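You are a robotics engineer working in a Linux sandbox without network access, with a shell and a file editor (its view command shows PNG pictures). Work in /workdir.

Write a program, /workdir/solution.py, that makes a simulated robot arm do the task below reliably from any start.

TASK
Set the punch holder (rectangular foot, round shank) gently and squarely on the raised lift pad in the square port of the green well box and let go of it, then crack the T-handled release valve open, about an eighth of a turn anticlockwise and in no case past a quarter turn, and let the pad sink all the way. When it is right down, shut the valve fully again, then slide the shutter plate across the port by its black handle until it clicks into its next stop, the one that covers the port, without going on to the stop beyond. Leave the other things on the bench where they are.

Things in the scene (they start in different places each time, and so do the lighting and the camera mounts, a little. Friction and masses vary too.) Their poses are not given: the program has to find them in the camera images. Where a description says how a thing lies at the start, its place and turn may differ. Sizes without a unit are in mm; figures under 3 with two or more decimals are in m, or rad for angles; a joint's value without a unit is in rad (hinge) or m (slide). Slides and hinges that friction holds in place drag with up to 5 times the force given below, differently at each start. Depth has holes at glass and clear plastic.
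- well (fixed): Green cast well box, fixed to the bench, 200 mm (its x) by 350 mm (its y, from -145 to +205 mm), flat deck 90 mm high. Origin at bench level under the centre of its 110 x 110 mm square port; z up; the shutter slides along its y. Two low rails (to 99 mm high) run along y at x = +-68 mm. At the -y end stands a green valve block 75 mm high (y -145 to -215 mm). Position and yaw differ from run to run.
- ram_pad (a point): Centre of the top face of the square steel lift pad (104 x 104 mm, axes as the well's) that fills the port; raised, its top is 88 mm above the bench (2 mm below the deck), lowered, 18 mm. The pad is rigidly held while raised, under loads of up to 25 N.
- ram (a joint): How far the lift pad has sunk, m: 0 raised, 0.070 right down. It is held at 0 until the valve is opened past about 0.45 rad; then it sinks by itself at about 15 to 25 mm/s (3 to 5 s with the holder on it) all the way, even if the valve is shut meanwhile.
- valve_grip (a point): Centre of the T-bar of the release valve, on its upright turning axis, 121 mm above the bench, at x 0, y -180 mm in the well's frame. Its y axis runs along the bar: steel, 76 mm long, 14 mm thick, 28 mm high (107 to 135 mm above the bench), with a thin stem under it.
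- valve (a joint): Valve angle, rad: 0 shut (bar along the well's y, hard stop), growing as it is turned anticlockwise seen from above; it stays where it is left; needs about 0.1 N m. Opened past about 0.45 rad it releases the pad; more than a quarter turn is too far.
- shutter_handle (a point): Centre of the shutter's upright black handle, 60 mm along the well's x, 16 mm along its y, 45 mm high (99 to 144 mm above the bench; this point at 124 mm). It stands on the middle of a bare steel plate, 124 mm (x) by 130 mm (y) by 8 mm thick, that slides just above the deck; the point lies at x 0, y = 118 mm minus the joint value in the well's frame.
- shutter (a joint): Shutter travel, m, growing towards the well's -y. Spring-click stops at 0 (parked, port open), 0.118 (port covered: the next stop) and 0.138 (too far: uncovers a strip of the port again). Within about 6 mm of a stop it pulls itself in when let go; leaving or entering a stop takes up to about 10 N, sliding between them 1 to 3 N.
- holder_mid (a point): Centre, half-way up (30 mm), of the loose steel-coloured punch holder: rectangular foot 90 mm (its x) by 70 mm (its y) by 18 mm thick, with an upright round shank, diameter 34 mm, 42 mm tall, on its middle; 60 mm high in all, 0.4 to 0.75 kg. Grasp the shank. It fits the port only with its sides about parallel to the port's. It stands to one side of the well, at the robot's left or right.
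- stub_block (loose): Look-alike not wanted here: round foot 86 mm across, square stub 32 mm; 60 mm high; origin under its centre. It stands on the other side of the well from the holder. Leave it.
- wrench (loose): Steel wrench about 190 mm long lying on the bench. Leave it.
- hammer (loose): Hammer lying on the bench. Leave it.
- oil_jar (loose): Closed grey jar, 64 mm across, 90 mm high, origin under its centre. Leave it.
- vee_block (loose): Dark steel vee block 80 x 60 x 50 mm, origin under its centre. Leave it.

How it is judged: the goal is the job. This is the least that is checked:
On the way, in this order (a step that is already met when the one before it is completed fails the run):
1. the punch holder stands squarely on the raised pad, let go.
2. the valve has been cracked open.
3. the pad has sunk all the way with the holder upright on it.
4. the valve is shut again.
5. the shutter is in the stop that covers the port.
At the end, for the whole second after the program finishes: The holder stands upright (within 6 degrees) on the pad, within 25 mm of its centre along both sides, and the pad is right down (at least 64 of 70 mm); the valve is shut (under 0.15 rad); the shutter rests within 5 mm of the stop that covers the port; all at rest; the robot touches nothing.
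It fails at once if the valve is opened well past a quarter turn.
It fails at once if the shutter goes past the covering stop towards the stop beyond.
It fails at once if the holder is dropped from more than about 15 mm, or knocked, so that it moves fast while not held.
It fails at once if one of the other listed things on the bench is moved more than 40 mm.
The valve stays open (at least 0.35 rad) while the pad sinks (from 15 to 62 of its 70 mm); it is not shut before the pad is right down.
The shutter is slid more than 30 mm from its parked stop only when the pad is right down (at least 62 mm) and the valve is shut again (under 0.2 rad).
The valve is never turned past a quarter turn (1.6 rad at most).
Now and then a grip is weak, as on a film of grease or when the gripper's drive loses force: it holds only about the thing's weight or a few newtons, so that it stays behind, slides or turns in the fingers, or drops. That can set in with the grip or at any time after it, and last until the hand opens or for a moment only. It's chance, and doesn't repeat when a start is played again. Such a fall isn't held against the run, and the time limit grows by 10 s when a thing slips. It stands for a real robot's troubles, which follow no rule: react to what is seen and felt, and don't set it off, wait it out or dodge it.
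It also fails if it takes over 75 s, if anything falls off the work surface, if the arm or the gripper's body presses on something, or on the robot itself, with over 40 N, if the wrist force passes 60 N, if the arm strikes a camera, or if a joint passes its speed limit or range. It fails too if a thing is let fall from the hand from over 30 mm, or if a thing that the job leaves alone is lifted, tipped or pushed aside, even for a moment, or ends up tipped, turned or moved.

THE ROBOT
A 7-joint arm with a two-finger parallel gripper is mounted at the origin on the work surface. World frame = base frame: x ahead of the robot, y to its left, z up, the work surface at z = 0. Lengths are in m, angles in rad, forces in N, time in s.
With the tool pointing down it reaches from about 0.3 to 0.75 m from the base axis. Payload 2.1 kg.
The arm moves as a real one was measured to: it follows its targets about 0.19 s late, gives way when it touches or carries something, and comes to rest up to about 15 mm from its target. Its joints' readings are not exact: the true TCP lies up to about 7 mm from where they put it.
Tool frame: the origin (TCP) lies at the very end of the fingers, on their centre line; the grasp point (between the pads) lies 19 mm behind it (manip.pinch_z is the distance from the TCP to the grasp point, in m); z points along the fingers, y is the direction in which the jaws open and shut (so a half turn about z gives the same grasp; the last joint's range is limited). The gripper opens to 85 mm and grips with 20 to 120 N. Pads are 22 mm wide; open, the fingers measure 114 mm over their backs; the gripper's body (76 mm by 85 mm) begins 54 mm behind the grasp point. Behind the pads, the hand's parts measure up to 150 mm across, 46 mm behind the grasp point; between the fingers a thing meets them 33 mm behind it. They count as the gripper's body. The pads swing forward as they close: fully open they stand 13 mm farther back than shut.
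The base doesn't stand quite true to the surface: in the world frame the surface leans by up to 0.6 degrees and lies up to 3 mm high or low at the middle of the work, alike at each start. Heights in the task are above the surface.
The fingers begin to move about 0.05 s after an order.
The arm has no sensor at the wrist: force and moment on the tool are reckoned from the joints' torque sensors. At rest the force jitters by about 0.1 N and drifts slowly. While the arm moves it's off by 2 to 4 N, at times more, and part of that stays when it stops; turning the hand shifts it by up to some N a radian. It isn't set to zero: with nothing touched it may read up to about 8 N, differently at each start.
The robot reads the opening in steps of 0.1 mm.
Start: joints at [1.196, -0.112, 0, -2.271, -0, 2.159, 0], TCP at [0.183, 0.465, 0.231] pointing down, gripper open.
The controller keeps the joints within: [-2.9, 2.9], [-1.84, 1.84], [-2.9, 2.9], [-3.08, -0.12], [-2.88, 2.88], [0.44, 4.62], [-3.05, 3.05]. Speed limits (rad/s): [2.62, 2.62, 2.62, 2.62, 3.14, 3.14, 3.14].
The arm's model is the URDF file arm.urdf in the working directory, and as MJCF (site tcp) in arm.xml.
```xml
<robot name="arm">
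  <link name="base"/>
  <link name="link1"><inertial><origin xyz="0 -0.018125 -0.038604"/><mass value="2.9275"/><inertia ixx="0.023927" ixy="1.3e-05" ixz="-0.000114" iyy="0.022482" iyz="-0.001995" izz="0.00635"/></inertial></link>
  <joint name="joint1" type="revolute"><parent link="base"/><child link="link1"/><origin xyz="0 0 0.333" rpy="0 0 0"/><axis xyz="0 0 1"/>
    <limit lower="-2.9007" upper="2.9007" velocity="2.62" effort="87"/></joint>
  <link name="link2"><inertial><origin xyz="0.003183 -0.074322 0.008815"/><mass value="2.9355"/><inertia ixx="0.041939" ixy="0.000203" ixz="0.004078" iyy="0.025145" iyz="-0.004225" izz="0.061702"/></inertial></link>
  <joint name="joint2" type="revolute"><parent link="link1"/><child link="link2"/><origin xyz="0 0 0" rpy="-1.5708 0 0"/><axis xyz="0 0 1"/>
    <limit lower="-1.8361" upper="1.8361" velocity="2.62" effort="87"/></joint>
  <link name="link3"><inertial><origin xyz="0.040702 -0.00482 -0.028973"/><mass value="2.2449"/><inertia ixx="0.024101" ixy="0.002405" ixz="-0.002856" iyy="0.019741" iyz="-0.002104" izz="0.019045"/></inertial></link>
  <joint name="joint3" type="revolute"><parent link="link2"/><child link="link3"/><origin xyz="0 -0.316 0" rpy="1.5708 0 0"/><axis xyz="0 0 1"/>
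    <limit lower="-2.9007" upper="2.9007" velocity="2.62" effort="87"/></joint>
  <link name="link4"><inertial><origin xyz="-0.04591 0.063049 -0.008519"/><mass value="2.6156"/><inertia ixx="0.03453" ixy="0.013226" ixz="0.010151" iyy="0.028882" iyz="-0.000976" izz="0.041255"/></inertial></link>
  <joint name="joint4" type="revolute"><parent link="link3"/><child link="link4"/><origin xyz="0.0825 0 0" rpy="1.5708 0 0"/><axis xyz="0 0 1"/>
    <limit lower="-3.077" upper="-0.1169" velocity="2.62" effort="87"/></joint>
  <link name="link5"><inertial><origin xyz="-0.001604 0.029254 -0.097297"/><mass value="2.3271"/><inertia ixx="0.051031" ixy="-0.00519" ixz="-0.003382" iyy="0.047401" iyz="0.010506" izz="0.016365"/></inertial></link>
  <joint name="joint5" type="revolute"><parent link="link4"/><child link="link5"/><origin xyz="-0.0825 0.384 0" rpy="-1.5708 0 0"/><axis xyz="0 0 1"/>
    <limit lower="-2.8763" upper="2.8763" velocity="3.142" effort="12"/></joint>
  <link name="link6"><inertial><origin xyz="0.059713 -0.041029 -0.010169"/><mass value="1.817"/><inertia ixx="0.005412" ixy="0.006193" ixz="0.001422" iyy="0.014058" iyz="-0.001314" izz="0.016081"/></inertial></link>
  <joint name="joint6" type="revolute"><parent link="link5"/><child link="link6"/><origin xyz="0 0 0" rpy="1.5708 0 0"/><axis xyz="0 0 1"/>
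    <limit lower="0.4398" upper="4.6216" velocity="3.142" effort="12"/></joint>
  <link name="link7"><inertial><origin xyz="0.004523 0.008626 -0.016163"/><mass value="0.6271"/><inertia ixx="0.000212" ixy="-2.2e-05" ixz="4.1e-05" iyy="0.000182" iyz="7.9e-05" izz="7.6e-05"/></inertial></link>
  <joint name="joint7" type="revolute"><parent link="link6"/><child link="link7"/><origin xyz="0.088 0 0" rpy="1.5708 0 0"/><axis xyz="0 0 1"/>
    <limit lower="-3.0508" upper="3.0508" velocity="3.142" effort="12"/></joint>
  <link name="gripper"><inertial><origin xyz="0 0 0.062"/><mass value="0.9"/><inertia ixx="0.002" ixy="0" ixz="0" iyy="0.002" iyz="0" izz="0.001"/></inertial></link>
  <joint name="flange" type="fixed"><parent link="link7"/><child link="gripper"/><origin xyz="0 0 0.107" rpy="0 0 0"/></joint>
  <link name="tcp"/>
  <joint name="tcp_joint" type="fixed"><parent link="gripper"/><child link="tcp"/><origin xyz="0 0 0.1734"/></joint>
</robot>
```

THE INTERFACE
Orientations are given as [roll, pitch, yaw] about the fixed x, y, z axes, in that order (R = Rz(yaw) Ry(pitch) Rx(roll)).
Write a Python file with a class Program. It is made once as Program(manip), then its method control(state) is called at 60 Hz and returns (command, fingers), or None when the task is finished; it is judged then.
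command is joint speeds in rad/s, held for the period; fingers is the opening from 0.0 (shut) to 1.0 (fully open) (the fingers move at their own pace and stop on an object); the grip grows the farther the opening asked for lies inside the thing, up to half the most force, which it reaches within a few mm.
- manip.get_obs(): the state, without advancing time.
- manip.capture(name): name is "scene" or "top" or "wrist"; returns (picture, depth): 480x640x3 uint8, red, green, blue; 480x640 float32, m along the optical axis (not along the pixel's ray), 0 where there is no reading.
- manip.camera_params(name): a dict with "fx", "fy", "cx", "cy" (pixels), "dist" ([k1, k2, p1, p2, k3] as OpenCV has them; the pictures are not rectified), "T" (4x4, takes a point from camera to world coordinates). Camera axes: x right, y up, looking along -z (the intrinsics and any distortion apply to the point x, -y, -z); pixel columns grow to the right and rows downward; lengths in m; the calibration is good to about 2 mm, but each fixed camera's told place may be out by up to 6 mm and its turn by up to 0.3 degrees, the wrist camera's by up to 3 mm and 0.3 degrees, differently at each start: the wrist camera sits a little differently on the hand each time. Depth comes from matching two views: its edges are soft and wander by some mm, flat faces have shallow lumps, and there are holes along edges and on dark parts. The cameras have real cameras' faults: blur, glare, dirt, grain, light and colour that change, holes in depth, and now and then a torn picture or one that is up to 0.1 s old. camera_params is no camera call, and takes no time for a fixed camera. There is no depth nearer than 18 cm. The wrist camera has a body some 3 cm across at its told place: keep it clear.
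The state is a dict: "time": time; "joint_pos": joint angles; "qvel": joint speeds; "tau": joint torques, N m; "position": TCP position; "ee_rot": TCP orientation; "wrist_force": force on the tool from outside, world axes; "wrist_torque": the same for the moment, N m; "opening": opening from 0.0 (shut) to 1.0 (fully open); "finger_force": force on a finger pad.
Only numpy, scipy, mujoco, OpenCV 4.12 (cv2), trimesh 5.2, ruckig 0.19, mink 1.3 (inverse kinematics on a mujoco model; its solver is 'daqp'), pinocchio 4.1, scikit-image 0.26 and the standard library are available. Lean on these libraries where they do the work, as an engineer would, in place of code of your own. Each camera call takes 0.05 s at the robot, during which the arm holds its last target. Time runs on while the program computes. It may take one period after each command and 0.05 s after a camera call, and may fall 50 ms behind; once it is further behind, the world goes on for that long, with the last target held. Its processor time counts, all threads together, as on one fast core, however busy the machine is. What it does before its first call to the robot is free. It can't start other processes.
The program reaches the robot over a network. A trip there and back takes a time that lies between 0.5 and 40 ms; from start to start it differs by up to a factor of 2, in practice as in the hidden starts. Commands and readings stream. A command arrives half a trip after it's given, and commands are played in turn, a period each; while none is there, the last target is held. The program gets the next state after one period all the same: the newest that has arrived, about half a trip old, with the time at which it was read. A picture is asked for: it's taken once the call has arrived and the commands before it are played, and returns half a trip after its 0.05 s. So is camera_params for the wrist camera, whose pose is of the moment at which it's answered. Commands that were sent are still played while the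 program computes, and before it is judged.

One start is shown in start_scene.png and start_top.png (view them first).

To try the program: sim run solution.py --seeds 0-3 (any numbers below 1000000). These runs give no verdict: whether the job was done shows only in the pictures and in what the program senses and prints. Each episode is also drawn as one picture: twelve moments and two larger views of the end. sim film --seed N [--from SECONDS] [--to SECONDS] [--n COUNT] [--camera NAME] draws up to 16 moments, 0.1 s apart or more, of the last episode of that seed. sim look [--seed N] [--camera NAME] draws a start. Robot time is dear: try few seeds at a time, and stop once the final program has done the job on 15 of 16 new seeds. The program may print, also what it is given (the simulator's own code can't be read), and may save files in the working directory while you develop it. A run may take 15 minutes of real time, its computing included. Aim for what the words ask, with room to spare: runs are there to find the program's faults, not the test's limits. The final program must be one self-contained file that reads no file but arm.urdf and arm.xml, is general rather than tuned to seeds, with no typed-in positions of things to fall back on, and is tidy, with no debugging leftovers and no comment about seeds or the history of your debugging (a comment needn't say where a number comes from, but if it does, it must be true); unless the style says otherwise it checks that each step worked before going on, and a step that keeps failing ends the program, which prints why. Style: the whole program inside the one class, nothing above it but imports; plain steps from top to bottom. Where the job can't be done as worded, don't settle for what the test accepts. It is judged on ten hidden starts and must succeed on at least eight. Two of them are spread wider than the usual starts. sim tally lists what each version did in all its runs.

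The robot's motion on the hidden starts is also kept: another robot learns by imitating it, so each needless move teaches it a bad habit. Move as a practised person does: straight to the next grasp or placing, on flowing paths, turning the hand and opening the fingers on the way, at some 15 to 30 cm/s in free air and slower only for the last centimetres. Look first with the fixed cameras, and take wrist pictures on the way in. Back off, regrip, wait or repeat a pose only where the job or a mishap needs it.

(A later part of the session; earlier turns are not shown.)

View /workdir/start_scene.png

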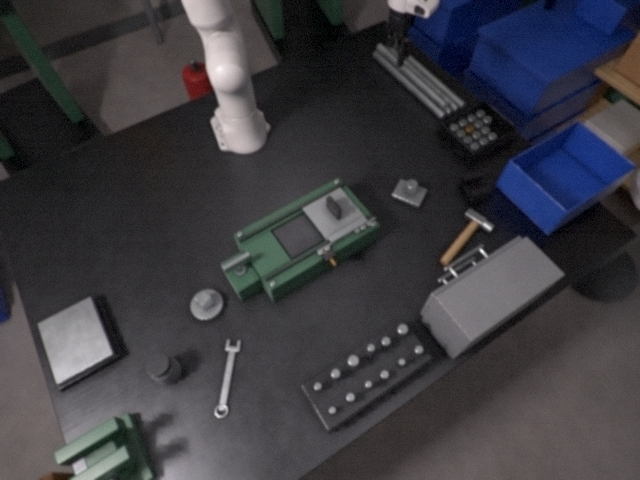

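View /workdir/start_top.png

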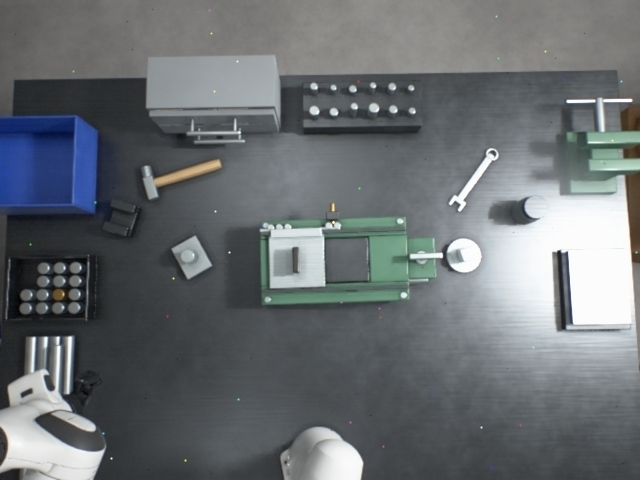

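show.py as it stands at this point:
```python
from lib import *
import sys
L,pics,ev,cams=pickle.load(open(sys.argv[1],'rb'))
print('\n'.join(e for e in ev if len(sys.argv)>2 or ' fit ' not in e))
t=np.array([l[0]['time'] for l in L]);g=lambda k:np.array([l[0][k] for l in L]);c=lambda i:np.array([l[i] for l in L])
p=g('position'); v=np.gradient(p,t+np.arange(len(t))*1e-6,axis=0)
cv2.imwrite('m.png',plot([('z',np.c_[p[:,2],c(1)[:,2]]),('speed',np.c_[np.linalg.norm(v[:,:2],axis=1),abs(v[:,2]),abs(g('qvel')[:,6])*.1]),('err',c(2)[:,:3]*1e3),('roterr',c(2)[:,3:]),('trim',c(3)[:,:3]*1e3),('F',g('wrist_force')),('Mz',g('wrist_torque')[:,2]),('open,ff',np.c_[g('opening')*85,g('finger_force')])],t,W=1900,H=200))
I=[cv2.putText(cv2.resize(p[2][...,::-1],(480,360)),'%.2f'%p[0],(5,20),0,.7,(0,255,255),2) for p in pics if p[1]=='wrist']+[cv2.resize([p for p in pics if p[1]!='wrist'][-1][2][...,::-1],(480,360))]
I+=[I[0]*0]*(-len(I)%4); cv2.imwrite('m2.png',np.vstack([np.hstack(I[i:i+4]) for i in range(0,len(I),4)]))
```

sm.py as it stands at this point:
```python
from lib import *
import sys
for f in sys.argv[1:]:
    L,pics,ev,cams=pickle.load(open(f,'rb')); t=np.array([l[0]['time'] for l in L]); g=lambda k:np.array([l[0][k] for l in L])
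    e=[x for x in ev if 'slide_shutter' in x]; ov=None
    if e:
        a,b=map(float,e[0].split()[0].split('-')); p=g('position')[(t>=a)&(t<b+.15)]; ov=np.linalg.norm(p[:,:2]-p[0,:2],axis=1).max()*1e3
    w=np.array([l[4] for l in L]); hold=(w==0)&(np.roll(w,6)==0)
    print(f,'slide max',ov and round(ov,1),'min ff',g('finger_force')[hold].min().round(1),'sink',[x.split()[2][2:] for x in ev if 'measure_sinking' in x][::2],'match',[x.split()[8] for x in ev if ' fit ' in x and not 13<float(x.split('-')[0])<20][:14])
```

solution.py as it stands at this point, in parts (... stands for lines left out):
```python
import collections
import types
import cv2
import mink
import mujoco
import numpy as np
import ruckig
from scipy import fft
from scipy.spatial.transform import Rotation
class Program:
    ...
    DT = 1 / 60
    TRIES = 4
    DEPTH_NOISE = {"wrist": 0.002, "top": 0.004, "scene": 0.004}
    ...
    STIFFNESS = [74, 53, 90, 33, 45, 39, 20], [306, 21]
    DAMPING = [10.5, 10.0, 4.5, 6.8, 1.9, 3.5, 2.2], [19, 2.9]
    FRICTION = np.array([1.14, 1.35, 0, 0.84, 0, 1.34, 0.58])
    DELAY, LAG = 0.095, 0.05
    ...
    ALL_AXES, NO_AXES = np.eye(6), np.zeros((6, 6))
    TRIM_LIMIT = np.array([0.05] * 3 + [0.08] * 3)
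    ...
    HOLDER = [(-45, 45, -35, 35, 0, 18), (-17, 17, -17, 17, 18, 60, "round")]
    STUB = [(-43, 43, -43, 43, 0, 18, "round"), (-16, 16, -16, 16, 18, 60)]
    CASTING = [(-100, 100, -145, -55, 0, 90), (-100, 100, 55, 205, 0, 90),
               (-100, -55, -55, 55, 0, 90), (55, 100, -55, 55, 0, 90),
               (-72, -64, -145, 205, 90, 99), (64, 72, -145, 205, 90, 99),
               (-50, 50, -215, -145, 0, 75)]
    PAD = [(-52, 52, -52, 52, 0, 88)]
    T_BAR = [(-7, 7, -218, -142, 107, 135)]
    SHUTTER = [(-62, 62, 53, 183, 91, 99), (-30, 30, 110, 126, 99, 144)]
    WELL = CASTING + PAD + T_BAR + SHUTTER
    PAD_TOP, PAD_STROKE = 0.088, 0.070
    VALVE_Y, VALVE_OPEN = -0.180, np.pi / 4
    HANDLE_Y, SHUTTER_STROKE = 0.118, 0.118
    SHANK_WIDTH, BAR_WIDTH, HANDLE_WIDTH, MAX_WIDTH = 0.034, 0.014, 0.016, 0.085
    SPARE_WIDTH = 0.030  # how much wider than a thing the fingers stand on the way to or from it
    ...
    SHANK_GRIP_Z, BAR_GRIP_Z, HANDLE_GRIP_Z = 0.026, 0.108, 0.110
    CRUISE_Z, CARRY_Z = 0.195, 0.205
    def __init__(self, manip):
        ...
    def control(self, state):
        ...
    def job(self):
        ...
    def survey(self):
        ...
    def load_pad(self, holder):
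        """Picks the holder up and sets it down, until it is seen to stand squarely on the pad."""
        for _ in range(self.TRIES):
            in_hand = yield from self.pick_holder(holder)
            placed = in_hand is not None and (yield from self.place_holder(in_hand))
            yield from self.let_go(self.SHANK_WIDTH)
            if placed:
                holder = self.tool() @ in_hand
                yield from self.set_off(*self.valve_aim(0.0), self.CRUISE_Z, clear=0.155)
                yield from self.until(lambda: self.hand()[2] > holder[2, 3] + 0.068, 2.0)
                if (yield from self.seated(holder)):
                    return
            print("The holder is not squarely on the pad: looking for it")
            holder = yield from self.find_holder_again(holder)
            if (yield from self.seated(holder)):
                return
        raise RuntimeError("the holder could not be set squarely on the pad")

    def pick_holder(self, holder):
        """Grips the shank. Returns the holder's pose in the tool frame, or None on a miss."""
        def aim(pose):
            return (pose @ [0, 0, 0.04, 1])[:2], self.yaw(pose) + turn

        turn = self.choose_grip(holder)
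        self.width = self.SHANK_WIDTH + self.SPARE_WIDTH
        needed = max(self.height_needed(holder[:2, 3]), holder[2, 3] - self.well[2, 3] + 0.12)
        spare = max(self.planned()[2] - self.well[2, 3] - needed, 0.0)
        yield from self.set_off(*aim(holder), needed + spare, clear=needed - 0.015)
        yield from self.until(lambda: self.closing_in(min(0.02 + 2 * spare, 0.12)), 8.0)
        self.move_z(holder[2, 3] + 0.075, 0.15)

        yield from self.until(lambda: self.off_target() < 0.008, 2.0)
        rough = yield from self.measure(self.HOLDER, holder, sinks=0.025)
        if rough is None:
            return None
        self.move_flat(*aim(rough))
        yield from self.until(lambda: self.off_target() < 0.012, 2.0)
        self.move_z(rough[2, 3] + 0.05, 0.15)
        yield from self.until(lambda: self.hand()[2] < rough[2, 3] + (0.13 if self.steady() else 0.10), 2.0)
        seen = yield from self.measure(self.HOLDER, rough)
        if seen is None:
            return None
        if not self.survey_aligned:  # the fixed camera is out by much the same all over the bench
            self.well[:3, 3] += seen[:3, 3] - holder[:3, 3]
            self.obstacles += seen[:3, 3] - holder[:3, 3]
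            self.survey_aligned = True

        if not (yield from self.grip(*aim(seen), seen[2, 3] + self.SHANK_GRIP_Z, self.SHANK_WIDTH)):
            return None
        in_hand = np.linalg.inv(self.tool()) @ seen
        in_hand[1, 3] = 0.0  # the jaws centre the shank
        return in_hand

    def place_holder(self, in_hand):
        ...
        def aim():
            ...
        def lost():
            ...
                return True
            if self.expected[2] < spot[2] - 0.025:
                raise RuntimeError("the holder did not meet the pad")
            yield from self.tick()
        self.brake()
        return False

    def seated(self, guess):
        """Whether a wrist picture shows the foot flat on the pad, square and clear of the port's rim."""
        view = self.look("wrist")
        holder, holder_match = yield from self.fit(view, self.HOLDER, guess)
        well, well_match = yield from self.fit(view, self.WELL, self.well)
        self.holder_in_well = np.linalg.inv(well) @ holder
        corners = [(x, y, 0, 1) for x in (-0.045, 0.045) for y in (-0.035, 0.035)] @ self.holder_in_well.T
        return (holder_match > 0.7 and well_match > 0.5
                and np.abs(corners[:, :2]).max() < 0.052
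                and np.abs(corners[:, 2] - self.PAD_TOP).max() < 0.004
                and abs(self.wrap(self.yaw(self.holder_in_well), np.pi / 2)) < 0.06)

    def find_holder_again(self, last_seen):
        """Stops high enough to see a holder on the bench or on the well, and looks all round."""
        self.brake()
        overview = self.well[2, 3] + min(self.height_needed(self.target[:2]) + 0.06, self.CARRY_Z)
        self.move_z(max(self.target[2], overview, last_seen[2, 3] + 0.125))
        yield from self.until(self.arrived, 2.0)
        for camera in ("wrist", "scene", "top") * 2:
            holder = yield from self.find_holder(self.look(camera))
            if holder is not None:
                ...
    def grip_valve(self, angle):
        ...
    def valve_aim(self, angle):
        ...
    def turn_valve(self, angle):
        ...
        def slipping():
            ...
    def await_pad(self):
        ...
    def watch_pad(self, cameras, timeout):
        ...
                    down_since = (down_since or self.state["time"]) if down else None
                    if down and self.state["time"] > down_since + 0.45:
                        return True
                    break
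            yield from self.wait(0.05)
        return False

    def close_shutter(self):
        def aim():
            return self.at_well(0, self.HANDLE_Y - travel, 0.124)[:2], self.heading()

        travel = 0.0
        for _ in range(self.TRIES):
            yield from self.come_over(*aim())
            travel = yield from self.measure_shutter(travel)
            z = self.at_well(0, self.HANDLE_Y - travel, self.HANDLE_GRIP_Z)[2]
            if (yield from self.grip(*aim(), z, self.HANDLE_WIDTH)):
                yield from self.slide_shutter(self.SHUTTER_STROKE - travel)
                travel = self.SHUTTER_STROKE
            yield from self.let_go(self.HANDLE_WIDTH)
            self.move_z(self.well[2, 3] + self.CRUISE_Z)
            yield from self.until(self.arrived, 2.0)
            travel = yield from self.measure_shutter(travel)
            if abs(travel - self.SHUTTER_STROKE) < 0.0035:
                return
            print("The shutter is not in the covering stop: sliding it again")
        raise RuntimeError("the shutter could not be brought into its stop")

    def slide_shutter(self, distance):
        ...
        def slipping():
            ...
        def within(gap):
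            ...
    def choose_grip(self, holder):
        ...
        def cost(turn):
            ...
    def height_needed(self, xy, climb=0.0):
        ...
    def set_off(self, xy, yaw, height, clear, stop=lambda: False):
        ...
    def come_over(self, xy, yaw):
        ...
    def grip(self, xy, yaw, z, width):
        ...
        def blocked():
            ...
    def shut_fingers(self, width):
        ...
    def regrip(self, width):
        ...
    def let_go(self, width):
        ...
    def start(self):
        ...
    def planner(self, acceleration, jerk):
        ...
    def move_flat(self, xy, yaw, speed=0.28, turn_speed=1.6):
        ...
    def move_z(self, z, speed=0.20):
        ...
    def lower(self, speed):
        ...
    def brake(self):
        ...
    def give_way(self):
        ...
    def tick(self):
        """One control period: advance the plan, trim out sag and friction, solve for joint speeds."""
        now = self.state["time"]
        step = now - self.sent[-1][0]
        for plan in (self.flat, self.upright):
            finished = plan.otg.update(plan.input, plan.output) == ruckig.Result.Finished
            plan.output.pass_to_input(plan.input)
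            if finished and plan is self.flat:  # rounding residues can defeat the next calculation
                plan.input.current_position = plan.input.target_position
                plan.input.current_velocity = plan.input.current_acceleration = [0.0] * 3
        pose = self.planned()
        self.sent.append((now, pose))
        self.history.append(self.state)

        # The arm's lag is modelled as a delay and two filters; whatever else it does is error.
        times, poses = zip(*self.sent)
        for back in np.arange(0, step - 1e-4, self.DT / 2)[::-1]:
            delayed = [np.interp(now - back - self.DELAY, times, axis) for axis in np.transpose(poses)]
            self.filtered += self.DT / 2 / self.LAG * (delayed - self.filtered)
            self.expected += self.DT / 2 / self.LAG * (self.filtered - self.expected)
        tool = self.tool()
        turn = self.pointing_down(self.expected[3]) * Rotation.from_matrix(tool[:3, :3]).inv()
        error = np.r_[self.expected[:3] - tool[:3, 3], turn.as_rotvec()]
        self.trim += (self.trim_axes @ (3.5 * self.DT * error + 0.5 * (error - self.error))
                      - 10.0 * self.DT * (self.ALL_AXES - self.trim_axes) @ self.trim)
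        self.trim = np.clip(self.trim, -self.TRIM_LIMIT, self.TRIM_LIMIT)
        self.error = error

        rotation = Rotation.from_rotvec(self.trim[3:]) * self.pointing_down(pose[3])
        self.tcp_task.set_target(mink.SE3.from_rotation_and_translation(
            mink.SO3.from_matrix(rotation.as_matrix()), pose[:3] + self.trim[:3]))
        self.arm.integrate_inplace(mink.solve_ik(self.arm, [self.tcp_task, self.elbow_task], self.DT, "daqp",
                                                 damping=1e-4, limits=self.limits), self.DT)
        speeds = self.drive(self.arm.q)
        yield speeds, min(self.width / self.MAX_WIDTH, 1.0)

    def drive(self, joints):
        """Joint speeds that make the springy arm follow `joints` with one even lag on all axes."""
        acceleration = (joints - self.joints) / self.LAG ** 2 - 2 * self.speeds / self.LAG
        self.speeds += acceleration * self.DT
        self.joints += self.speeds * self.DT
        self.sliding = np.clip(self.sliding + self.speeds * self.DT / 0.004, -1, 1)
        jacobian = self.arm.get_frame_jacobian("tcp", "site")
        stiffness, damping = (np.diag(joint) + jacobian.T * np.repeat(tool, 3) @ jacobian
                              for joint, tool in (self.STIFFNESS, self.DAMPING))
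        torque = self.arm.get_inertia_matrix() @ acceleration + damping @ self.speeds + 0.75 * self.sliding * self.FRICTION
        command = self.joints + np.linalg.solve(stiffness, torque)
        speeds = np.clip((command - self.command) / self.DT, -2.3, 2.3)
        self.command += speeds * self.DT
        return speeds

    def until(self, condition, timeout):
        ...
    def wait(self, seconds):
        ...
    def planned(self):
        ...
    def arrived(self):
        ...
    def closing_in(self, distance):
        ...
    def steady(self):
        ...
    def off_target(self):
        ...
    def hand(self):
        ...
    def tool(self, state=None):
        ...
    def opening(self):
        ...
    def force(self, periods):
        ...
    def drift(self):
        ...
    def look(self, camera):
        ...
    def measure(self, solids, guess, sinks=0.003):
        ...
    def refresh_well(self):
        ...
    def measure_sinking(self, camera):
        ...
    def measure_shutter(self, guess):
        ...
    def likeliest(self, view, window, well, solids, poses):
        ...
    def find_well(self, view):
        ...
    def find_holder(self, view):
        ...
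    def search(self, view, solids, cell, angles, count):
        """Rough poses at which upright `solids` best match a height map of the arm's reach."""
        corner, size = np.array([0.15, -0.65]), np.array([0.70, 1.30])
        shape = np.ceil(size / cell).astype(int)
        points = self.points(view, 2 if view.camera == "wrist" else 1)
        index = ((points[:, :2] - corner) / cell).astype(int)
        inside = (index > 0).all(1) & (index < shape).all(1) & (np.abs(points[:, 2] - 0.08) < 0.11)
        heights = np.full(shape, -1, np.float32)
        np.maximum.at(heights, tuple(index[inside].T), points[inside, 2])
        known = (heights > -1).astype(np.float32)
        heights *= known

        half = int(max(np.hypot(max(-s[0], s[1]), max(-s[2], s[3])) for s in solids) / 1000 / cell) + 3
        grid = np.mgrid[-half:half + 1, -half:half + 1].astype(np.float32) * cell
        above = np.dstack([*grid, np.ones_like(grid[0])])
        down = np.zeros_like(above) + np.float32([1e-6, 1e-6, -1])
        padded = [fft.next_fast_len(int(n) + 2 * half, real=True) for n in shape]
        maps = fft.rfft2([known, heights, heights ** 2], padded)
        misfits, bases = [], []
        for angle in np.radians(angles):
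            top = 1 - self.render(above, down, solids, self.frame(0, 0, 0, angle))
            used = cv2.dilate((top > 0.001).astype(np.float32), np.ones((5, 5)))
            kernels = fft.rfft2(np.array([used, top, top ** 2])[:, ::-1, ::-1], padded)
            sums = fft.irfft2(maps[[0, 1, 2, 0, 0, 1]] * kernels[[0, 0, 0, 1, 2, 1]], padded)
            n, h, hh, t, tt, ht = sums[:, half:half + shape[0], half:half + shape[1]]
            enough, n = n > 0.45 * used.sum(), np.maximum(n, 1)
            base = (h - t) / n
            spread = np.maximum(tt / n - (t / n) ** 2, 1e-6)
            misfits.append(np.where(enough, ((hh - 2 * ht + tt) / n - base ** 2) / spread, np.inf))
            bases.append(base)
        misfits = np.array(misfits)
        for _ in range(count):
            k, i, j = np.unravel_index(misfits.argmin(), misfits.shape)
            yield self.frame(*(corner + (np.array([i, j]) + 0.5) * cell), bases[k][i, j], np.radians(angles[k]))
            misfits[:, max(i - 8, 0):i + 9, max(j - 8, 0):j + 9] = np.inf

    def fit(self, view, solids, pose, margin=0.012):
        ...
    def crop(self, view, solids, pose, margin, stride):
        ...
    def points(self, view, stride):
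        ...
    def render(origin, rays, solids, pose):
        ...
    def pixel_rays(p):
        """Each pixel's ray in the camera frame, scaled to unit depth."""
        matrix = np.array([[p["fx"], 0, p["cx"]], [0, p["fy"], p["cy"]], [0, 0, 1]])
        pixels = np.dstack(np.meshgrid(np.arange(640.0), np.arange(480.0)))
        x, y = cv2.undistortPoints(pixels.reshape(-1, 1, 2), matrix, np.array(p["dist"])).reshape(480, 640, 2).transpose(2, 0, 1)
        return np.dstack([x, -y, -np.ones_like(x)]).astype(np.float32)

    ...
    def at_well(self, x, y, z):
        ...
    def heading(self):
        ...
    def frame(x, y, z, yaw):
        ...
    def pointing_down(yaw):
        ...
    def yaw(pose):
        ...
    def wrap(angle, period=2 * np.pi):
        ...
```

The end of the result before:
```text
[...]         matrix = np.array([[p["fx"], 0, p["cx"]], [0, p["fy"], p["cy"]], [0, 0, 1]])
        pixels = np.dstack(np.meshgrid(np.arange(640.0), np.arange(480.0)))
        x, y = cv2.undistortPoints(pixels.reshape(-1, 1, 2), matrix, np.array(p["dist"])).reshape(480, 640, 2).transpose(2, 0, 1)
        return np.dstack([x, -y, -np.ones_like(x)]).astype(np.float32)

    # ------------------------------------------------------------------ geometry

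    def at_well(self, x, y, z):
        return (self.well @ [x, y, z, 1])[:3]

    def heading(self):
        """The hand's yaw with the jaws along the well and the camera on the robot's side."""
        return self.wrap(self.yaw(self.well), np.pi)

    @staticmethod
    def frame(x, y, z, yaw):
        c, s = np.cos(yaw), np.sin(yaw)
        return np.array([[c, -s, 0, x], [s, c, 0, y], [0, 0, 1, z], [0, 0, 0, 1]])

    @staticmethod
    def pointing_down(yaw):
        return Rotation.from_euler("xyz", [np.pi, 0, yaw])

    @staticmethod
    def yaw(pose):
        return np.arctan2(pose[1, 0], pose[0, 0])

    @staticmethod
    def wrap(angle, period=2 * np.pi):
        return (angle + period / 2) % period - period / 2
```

```bash
cd /workdir; cat > e9.py <<'E'
exec(open('ed.py').read())
body('seated','''
    def seated(self, guess):
        """Whether a wrist picture shows the foot flat on the pad, square and clear of the port's rim."""
        foot = [(x, y, 0, 1) for x in (-0.045, 0.045) for y in (-0.035, 0.035)]
        for _ in range(2):
            view = self.look("wrist")
            holder, holder_match = yield from self.fit(view, self.HOLDER, guess)
            well, well_match = yield from self.fit(view, self.WELL, self.well)
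            if holder_match > 0.8 and well_match > 0.6:
                self.holder_in_well = np.linalg.inv(well) @ holder
                corners = foot @ self.holder_in_well.T
                return (np.abs(corners[:, :2]).max() < 0.052
                        and np.abs(corners[:, 2] - self.PAD_TOP).max() < 0.004
                        and abs(self.wrap(self.yaw(self.holder_in_well), np.pi / 2)) < 0.06)
        return False
''')
rep('holder[2, 3] + 0.068','holder[2, 3] + 0.075')
rep('''        x, y = cv2.undistortPoints(pixels.reshape(-1, 1, 2), matrix, np.array(p["dist"])).reshape(480, 640, 2).transpose(2, 0, 1)
''','''        ideal = cv2.undistortPoints(pixels.reshape(-1, 1, 2), matrix, np.array(p["dist"]))
        x, y = cv2.split(ideal.reshape(480, 640, 2))
''')
rep('''        self.trim += (self.trim_axes''','''        # Proportional-integral trim along the chosen axes; along the others it fades away.
        self.trim += (self.trim_axes''')
rep('''        torque = self.arm.get_inertia_matrix() @ acceleration + damping @ self.speeds + 0.75 * self.sliding * self.FRICTION
''','''        torque = (self.arm.get_inertia_matrix() @ acceleration + damping @ self.speeds
                  + 0.75 * self.FRICTION * self.sliding)
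''')
rep('''    def close_shutter(self):
''','''    def close_shutter(self):
        """Slides the shutter by its handle, lets go, and looks whether it rests in the covering stop."""
''')
rep('''            misfits.append(np.where(enough''','''            # Squared height error over the known cells, after allowing for the height of the base.
            misfits.append(np.where(enough''')
save()
E
python e9.py; awk 'length>120' solution.py; sed -n 315,545p solution.py
cat > inj2.py <<'E'
    def measure_sinking(s,c):
        r=yield from Base.measure_sinking(s,c)
        return r if c=='wrist' else None
    def pick_holder(s,h):
        r=yield from Base.pick_holder(s,h)
        if not hasattr(s,'once'):
            s.once=1; print('inject: held holder is turned and lower than believed')
            r=r@s.frame(0,0,0.02,0.5)
        return r
E
python mkdev.py inj2.py; rm -f data/r43*; sim run dev.py --seeds 16-17
```

```text
        along = -np.sign(distance) * self.well[:3, 1]
        end = self.hand()[:3] + abs(distance) * along
        pushing = np.pad(np.outer(along, along), (0, 3))
        for _ in range(self.TRIES):
            self.move_z(end[2], 0.01)
            self.move_flat(end[:2], self.target[3], 0.085)
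            # The push is eased before the stop, lest the arm's spring throw the shutter through it.
            for axes, gap, timeout in ((pushing, 0.011, 4.0), (self.NO_AXES, 0.002, 0.4), (pushing, 0.003, 2.0)):
                self.trim_axes = axes
                yield from self.until(within(gap), timeout)
            self.trim_axes = self.NO_AXES
            if not slipping():
                return
            print("The handle did not follow the hand: gripping it again")
            yield from self.regrip(self.HANDLE_WIDTH)

    # ------------------------------------------------------------------ reaching and gripping

    def choose_grip(self, holder):
        """The hand's yaw from the holder's that clears its neighbours and needs little turning."""
        near = self.obstacles - holder[:3, 3]
        near = near[np.hypot(near[:, 0], near[:, 1]) < 0.13]
        # Half extents of fingers, knuckles and body, and how low each reaches over the holder's base.
        hand = ((0.011, 0.050, 0.026), (0.020, 0.075, 0.070), (0.043, 0.043, 0.095))

        def cost(turn):
            yaw = self.yaw(holder) + turn
            x, y = np.abs(near[:, :2] @ self.frame(0, 0, 0, yaw)[:2, :2]).T
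            crowded = sum(np.count_nonzero((x < a + 0.012) & (y < b + 0.012) & (near[:, 2] > low))
                          for a, b, low in hand)
            skew = 1.5 * abs(self.wrap(turn, np.pi / 2)) + 0.4 * abs(np.sin(turn))
            turning = 0.2 * abs(self.wrap(yaw - self.target[3])) + 0.6 * abs(self.wrap(yaw - self.heading()))
            return 0.1 * crowded + skew + turning

        return min(np.radians(np.arange(0, 360, 15)), key=cost)

    def height_needed(self, xy, climb=0.0):
        """The height from which the hand, rising `climb` per metre, clears all on its way to `xy`."""
        start = self.planned()[:2]
        way = xy - start
        ahead, aside = ((self.obstacles[:, :2] - start) @ self.frame(0, 0, 0, np.arctan2(way[1], way[0]))[:2, :2]).T
        on_way = (ahead > 0) & (ahead < np.linalg.norm(way) + 0.04) & (np.abs(aside) < 0.08)
        needed = self.obstacles[:, 2] - self.well[2, 3] + 0.05 - climb * np.maximum(ahead - 0.06, 0)
        return needed[on_way].max(initial=0.0)

    def set_off(self, xy, yaw, height, clear, stop=lambda: False):
        """Rises towards `height` over the bench and, on passing `clear`, starts across to `xy`."""
        self.move_z(self.well[2, 3] + height)
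        yield from self.until(lambda: stop() or self.planned()[2] > self.well[2, 3] + clear, 3.0)
        if not stop():
            self.move_flat(xy, yaw)

    def come_over(self, xy, yaw):
        """Arcs over to a grip on the well and starts down; returns when a wrist picture is due."""
        yield from self.set_off(xy, yaw, self.CRUISE_Z, clear=0.145)
        yield from self.until(lambda: self.closing_in(0.05), 8.0)
        self.width = self.HANDLE_WIDTH + self.SPARE_WIDTH
        yield from self.until(lambda: self.closing_in(0.01), 2.0)
        self.move_z(self.well[2, 3] + 0.145, 0.11)
        yield from self.until(self.steady, 2.0)

    def grip(self, xy, yaw, z, width):
        """Goes on down round a thing `width` thick and grips it. False if it is missed."""
        def blocked():
            return self.force(4)[2] - free > 12.0

        self.move_flat(xy, yaw)
        yield from self.until(lambda: self.off_target() < 0.007, 2.0)
        free = self.force(20)[2]
        self.move_z(z, 0.11)
        yield from self.until(lambda: blocked() or (self.hand()[2] < z + 0.003 and self.off_target() < 0.002), 2.5)
        if blocked():
            self.give_way()
            return False
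        return (yield from self.shut_fingers(width))

    def shut_fingers(self, width):
        """Closes the fingers, slowly at the last, until they hold something `width` thick firmly."""
        for _ in range(self.TRIES):
            self.width = width + 0.012
            yield from self.until(lambda: self.opening() < width + 0.022, 1.0)
            while self.width > width - 0.008:
                self.width -= 0.07 * self.DT
                yield from self.tick()
            self.width, self.trim_axes = 0.0, self.NO_AXES
            yield from self.until(lambda: self.state["finger_force"] > 30.0, 0.3)
            if self.opening() < width - 0.004:
                break
            if self.state["finger_force"] > 30.0:
                yield from self.until(lambda: self.opening() < width + 0.001, 0.3)
                return self.opening() < width + 0.004
            print("The grip is weak: gripping again")
            yield from self.let_go(width)
        return False

    def regrip(self, width):
        """Opens the fingers and shuts them again where the hand is, which brings the grip back in line."""
        self.give_way()
        yield from self.let_go(width)
        yield from self.until(self.arrived, 1.0)
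        yield from self.shut_fingers(width)

    def let_go(self, width):
        self.width = width + self.SPARE_WIDTH
        yield from self.until(lambda: self.opening() > width + 0.006, 1.0)
        self.trim_axes = self.ALL_AXES

    # ------------------------------------------------------------------ motion

    def start(self):
        self.arm.update(self.state["joint_pos"])
        self.joints, self.command = self.arm.q, self.arm.q
        self.speeds, self.sliding = np.zeros(7), np.zeros(7)
        self.target, self.filtered, self.expected = self.hand(), self.hand(), self.hand()
        self.width = self.MAX_WIDTH
        self.flat.input.current_position = self.target[[0, 1, 3]]
        self.upright.input.current_position = self.target[[2]]
        self.move_flat(self.target[:2], self.target[3])
        self.move_z(self.target[2])
        self.sent = collections.deque([(self.state["time"], self.planned())], maxlen=15)
        self.history = collections.deque([self.state] * 20, maxlen=20)
        self.error, self.trim, self.trim_axes = np.zeros(6), np.zeros(6), self.ALL_AXES
        self.mount = np.linalg.inv(self.tool()) @ self.cameras["wrist"]["T"]

    def planner(self, acceleration, jerk):
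        n = len(jerk)
        plan = types.SimpleNamespace(otg=ruckig.Ruckig(n, self.DT), input=ruckig.InputParameter(n),
                                     output=ruckig.OutputParameter(n))
        plan.input.max_acceleration, plan.input.max_jerk = acceleration, jerk
        plan.input.synchronization = ruckig.Synchronization.Phase
        return plan

    def move_flat(self, xy, yaw, speed=0.28, turn_speed=1.6):
        """Sets a new goal in x, y and yaw; the motion in z goes on independently."""
        ahead = np.arctan2(xy[1], xy[0])  # the yaw with the last joint at mid range
        self.target[[0, 1, 3]] = np.round([*xy, ahead + self.wrap(yaw - ahead)], 5)
        way = np.abs(self.target[:2] - self.planned()[:2]) + 1e-6
        self.flat.input.max_velocity = [*(speed * np.maximum(way / np.linalg.norm(way), 0.3)), turn_speed]
        self.flat.input.target_position = self.target[[0, 1, 3]]

    def move_z(self, z, speed=0.20):
        self.target[2] = z
        plan = self.upright.input
        plan.control_interface = ruckig.ControlInterface.Position
        plan.max_velocity, plan.target_position, plan.target_velocity = [speed], [z], [0.0]

    def lower(self, speed):
        self.upright.input.control_interface = ruckig.ControlInterface.Velocity
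        self.upright.input.target_velocity = [-speed]

    def brake(self):
        here = self.planned()
        self.move_flat(here[:2] + 0.28 * np.array(self.flat.input.current_velocity[:2]), here[3])
        self.move_z(here[2] + 0.2 * self.upright.input.current_velocity[0])

    def give_way(self):
        """Stops pushing: the place where the hand is held becomes its goal."""
        here = self.hand()
        self.move_flat(here[:2], here[3])
        self.move_z(here[2])
        self.trim_axes = self.NO_AXES

    def tick(self):
        """One control period: advance the plan, trim out sag and friction, solve for joint speeds."""
        now = self.state["time"]
        step = now - self.sent[-1][0]
        for plan in (self.flat, self.upright):
            finished = plan.otg.update(plan.input, plan.output) == ruckig.Result.Finished
            plan.output.pass_to_input(plan.input)
            if finished and plan is self.flat:  # rounding residues can defeat the next calculation
                plan.input.current_position = plan.input.target_position
                plan.input.current_velocity = plan.input.current_acceleration = [0.0] * 3
        pose = self.planned()
        self.sent.append((now, pose))
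        self.history.append(self.state)

        # The arm's lag is modelled as a delay and two filters; whatever else it does is error.
        times, poses = zip(*self.sent)
        for back in np.arange(0, step - 1e-4, self.DT / 2)[::-1]:
            delayed = [np.interp(now - back - self.DELAY, times, axis) for axis in np.transpose(poses)]
            self.filtered += self.DT / 2 / self.LAG * (delayed - self.filtered)
            self.expected += self.DT / 2 / self.LAG * (self.filtered - self.expected)
        tool = self.tool()
        turn = self.pointing_down(self.expected[3]) * Rotation.from_matrix(tool[:3, :3]).inv()
        error = np.r_[self.expected[:3] - tool[:3, 3], turn.as_rotvec()]
        # Proportional-integral trim along the chosen axes; along the others it fades away.
        self.trim += (self.trim_axes @ (3.5 * self.DT * error + 0.5 * (error - self.error))
                      - 10.0 * self.DT * (self.ALL_AXES - self.trim_axes) @ self.trim)
        self.trim = np.clip(self.trim, -self.TRIM_LIMIT, self.TRIM_LIMIT)
        self.error = error

        rotation = Rotation.from_rotvec(self.trim[3:]) * self.pointing_down(pose[3])
        self.tcp_task.set_target(mink.SE3.from_rotation_and_translation(
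            mink.SO3.from_matrix(rotation.as_matrix()), pose[:3] + self.trim[:3]))
        self.arm.integrate_inplace(mink.solve_ik(self.arm, [self.tcp_task, self.elbow_task], self.DT, "daqp",
                                                 damping=1e-4, limits=self.limits), self.DT)
        speeds = self.drive(self.arm.q)
        yield speeds, min(self.width / self.MAX_WIDTH, 1.0)

    def drive(self, joints):
        """Joint speeds that make the springy arm follow `joints` with one even lag on all axes."""
        acceleration = (joints - self.joints) / self.LAG ** 2 - 2 * self.speeds / self.LAG
        self.speeds += acceleration * self.DT
        self.joints += self.speeds * self.DT
        self.sliding = np.clip(self.sliding + self.speeds * self.DT / 0.004, -1, 1)
        jacobian = self.arm.get_frame_jacobian("tcp", "site")
        stiffness, damping = (np.diag(joint) + jacobian.T * np.repeat(tool, 3) @ jacobian
                              for joint, tool in (self.STIFFNESS, self.DAMPING))
        torque = (self.arm.get_inertia_matrix() @ acceleration + damping @ self.speeds
                  + 0.75 * self.FRICTION * self.sliding)
        command = self.joints + np.linalg.solve(stiffness, torque)
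        speeds = np.clip((command - self.command) / self.DT, -2.3, 2.3)
        self.command += speeds * self.DT
        return speeds

    def until(self, condition, timeout):
        end = self.state["time"] + timeout
        while not condition() and self.state["time"] < end:
            yield from self.tick()

    def wait(self, seconds):
        yield from self.until(lambda: False, seconds)

    def planned(self):
        x, y, yaw = self.flat.input.current_position
        return np.array([x, y, self.upright.input.current_position[0], yaw])

    def arrived(self):
        return np.abs(self.expected - self.target).max() < 0.006 and np.abs(self.state["qvel"]).max() < 0.04

    def closing_in(self, distance):
seed 16: ran (40.21 s, 0.25 s of it while the program computed)
  peaks (forces smoothed over 0.04 s; joint_speed as a share of its limit): {'wrist_N': 11.53, 'joint_speed': 0.39}
  printed:
    inject: held holder is turned and lower than believed
    The holder is not squarely on the pad: looking for it
    The fixed cameras do not show the pad down: looking into the port
    Done after 38.8 s
    placed -0.7 -1.6 87.4 -0.2 -0.3 179.7
    data/r13672.pkl
seed 17: ran (42.28 s, 0.23 s of it while the program computed)
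  peaks (forces smoothed over 0.04 s; joint_speed as a share of its limit): {'wrist_N': 10.78, 'joint_speed': 0.42}
  printed:
    inject: held holder is turned and lower than believed
    The holder is not squarely on the pad: looking for it
    The fixed cameras do not show the pad down: looking into the port
    Done after 40.9 s
    placed -0.6 -1.4 87.3 -0.1 -0.4 -179.8
    data/r13673.pkl
seed 16 drawn, picture: /workdir/pics/film_26_16.png
seed 17 drawn, picture: /workdir/pics/film_26_17.png
2 run
```

```bash
cd /workdir; python show.py data/r13673.pkl | grep -v "sinking None" | cut -c1-130 | head -40; python sm.py data/r136*.pkl | cut -c1-50
```

View /workdir/m.png

```text
0.09-0.35 survey 377.8 -329.2 8.0 1.5 -1.6 167.9 | [182.8 464.6 229.4  68.5] op 85.0
3.77-3.87 measure 386.8 -345.2 7.4 1.1 0.5 168.8 | [ 378.9 -328.7  166.7  -11.8] op 64.0
4.35-4.44 measure 386.8 -343.6 8.2 1.1 0.1 168.7 | [ 384.4 -344.2   91.9  -11.2] op 64.0
4.44-5.46 grip True | [ 387.2 -342.2   33.7  -11.2] op 32.5
0.35-5.46 pick_holder -0.2 -0.4 5.5 -179.1 0.5 151.4 | [ 387.2 -342.2   33.7  -11.2] op 32.5
7.94-8.04 measure 549.2 -64.3 5.0 -1.0 -0.9 -4.4 | [546.6 -67.6 176.  -32.2] op 32.5
5.46-8.91 place_holder True | [550.  -63.3 120.5 -33. ] op 32.5
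8.91-9.04 let_go None | [550.  -63.2 118.  -33. ] op 42.0
9.74-9.87 seated False | [545.4 -82.9 197.9 -40.8] op 64.0
9.87-11.43 find_holder_again 553.5 -67.1 93.2 0.4 2.2 146.4 | [ 539.2 -167.   237.4  -48.2] op 64.0
11.43-11.55 seated False | [ 539.3 -166.6  237.4  -48.1] op 64.0
12.45-12.54 measure 551.9 -65.8 94.0 0.1 2.0 146.3 | [551.2 -68.2 196.2 -33.8] op 64.0
12.56-12.65 measure 551.9 -65.5 94.2 -0.1 1.9 146.3 | [552.  -67.2 181.9 -33.6] op 64.0
12.65-13.73 grip True | [550.8 -64.  119.7 -33.7] op 32.5
11.55-13.73 pick_holder 1.7 0.0 25.5 179.9 -1.9 180.0 | [550.8 -64.  119.7 -33.7] op 32.5
14.98-15.07 measure 548.7 -65.9 5.7 -0.9 -0.8 -4.7 | [543.8 -61.4 182.6  -4.8] op 32.5
13.73-16.46 place_holder True | [546.2 -64.  119.9  -4.8] op 32.5
16.46-16.59 let_go None | [546.8 -64.  118.6  -4.8] op 42.0
17.16-17.29 seated True | [546.3 -65.9 190.   -6.6] op 64.0
18.62-18.72 measure 552.5 -65.6 3.0 -1.4 -0.6 -4.5 | [ 532.4 -242.7  181.5  -94.7] op 46.0
18.72-19.85 grip True | [ 537.4 -240.5  114.9  -94.4] op 13.0
17.29-19.85 grip_valve None | [ 537.4 -240.5  114.9  -94.4] op 13.0
19.85-21.17 turn_valve None | [ 535.3 -241.2  114.9  -50.1] op 13.0
28.27-28.39 let_go None | [ 535.2 -241.   114.2  -49.9] op 20.1
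30.06-30.15 measure_sinking 0.070 | [551.8 -66.  197.7  -4.5] op 44.0
30.20-30.29 measure_sinking 0.070 | [551.9 -65.6 197.7  -4.4] op 44.0
30.34-30.43 measure_sinking 0.070 | [551.9 -65.6 197.7  -4.4] op 44.0
30.48-30.57 measure_sinking 0.070 | [551.9 -65.5 197.7  -4.4] op 44.0
30.62-30.72 measure_sinking 0.070 | [551.9 -65.4 197.7  -4.4] op 44.0
32.05-32.14 measure 550.6 -66.5 3.0 -1.4 -0.6 -4.6 | [ 537.4 -242.   179.1  -49.5] op 46.0
32.14-33.24 grip True | [ 535.9 -241.9  115.   -49.6] op 13.0
30.72-33.24 grip_valve None | [ 535.9 -241.9  115.   -49.6] op 13.0
21.17-33.24 await_pad None | [ 535.9 -241.9  115.   -49.6] op 13.0
33.24-34.54 turn_valve None | [ 537.4 -241.3  115.   -95.1] op 13.0
34.54-34.66 let_go None | [ 537.1 -241.3  114.3  -95.6] op 20.1
36.79-36.89 measure_shutter 0.000 | [559.3  54.3 178.1  -4.6] op 46.0
36.89-37.99 grip True | [554.5  56.9 113.   -4.1] op 15.3
37.99-39.74 slide_shutter None | [547.3 -59.2 114.1  -4.3] op 15.3
39.74-39.86 let_go None | [546.6 -62.3 113.7  -4.4] op 22.3
40.81-40.90 measure_shutter 0.118 | [545.5 -61.2 200.3  -4.4] op 46.0
data/r13672.pkl slide max 119.5 min ff 59.6 sink [
data/r13673.pkl slide max 119.5 min ff 59.5 sink [
```

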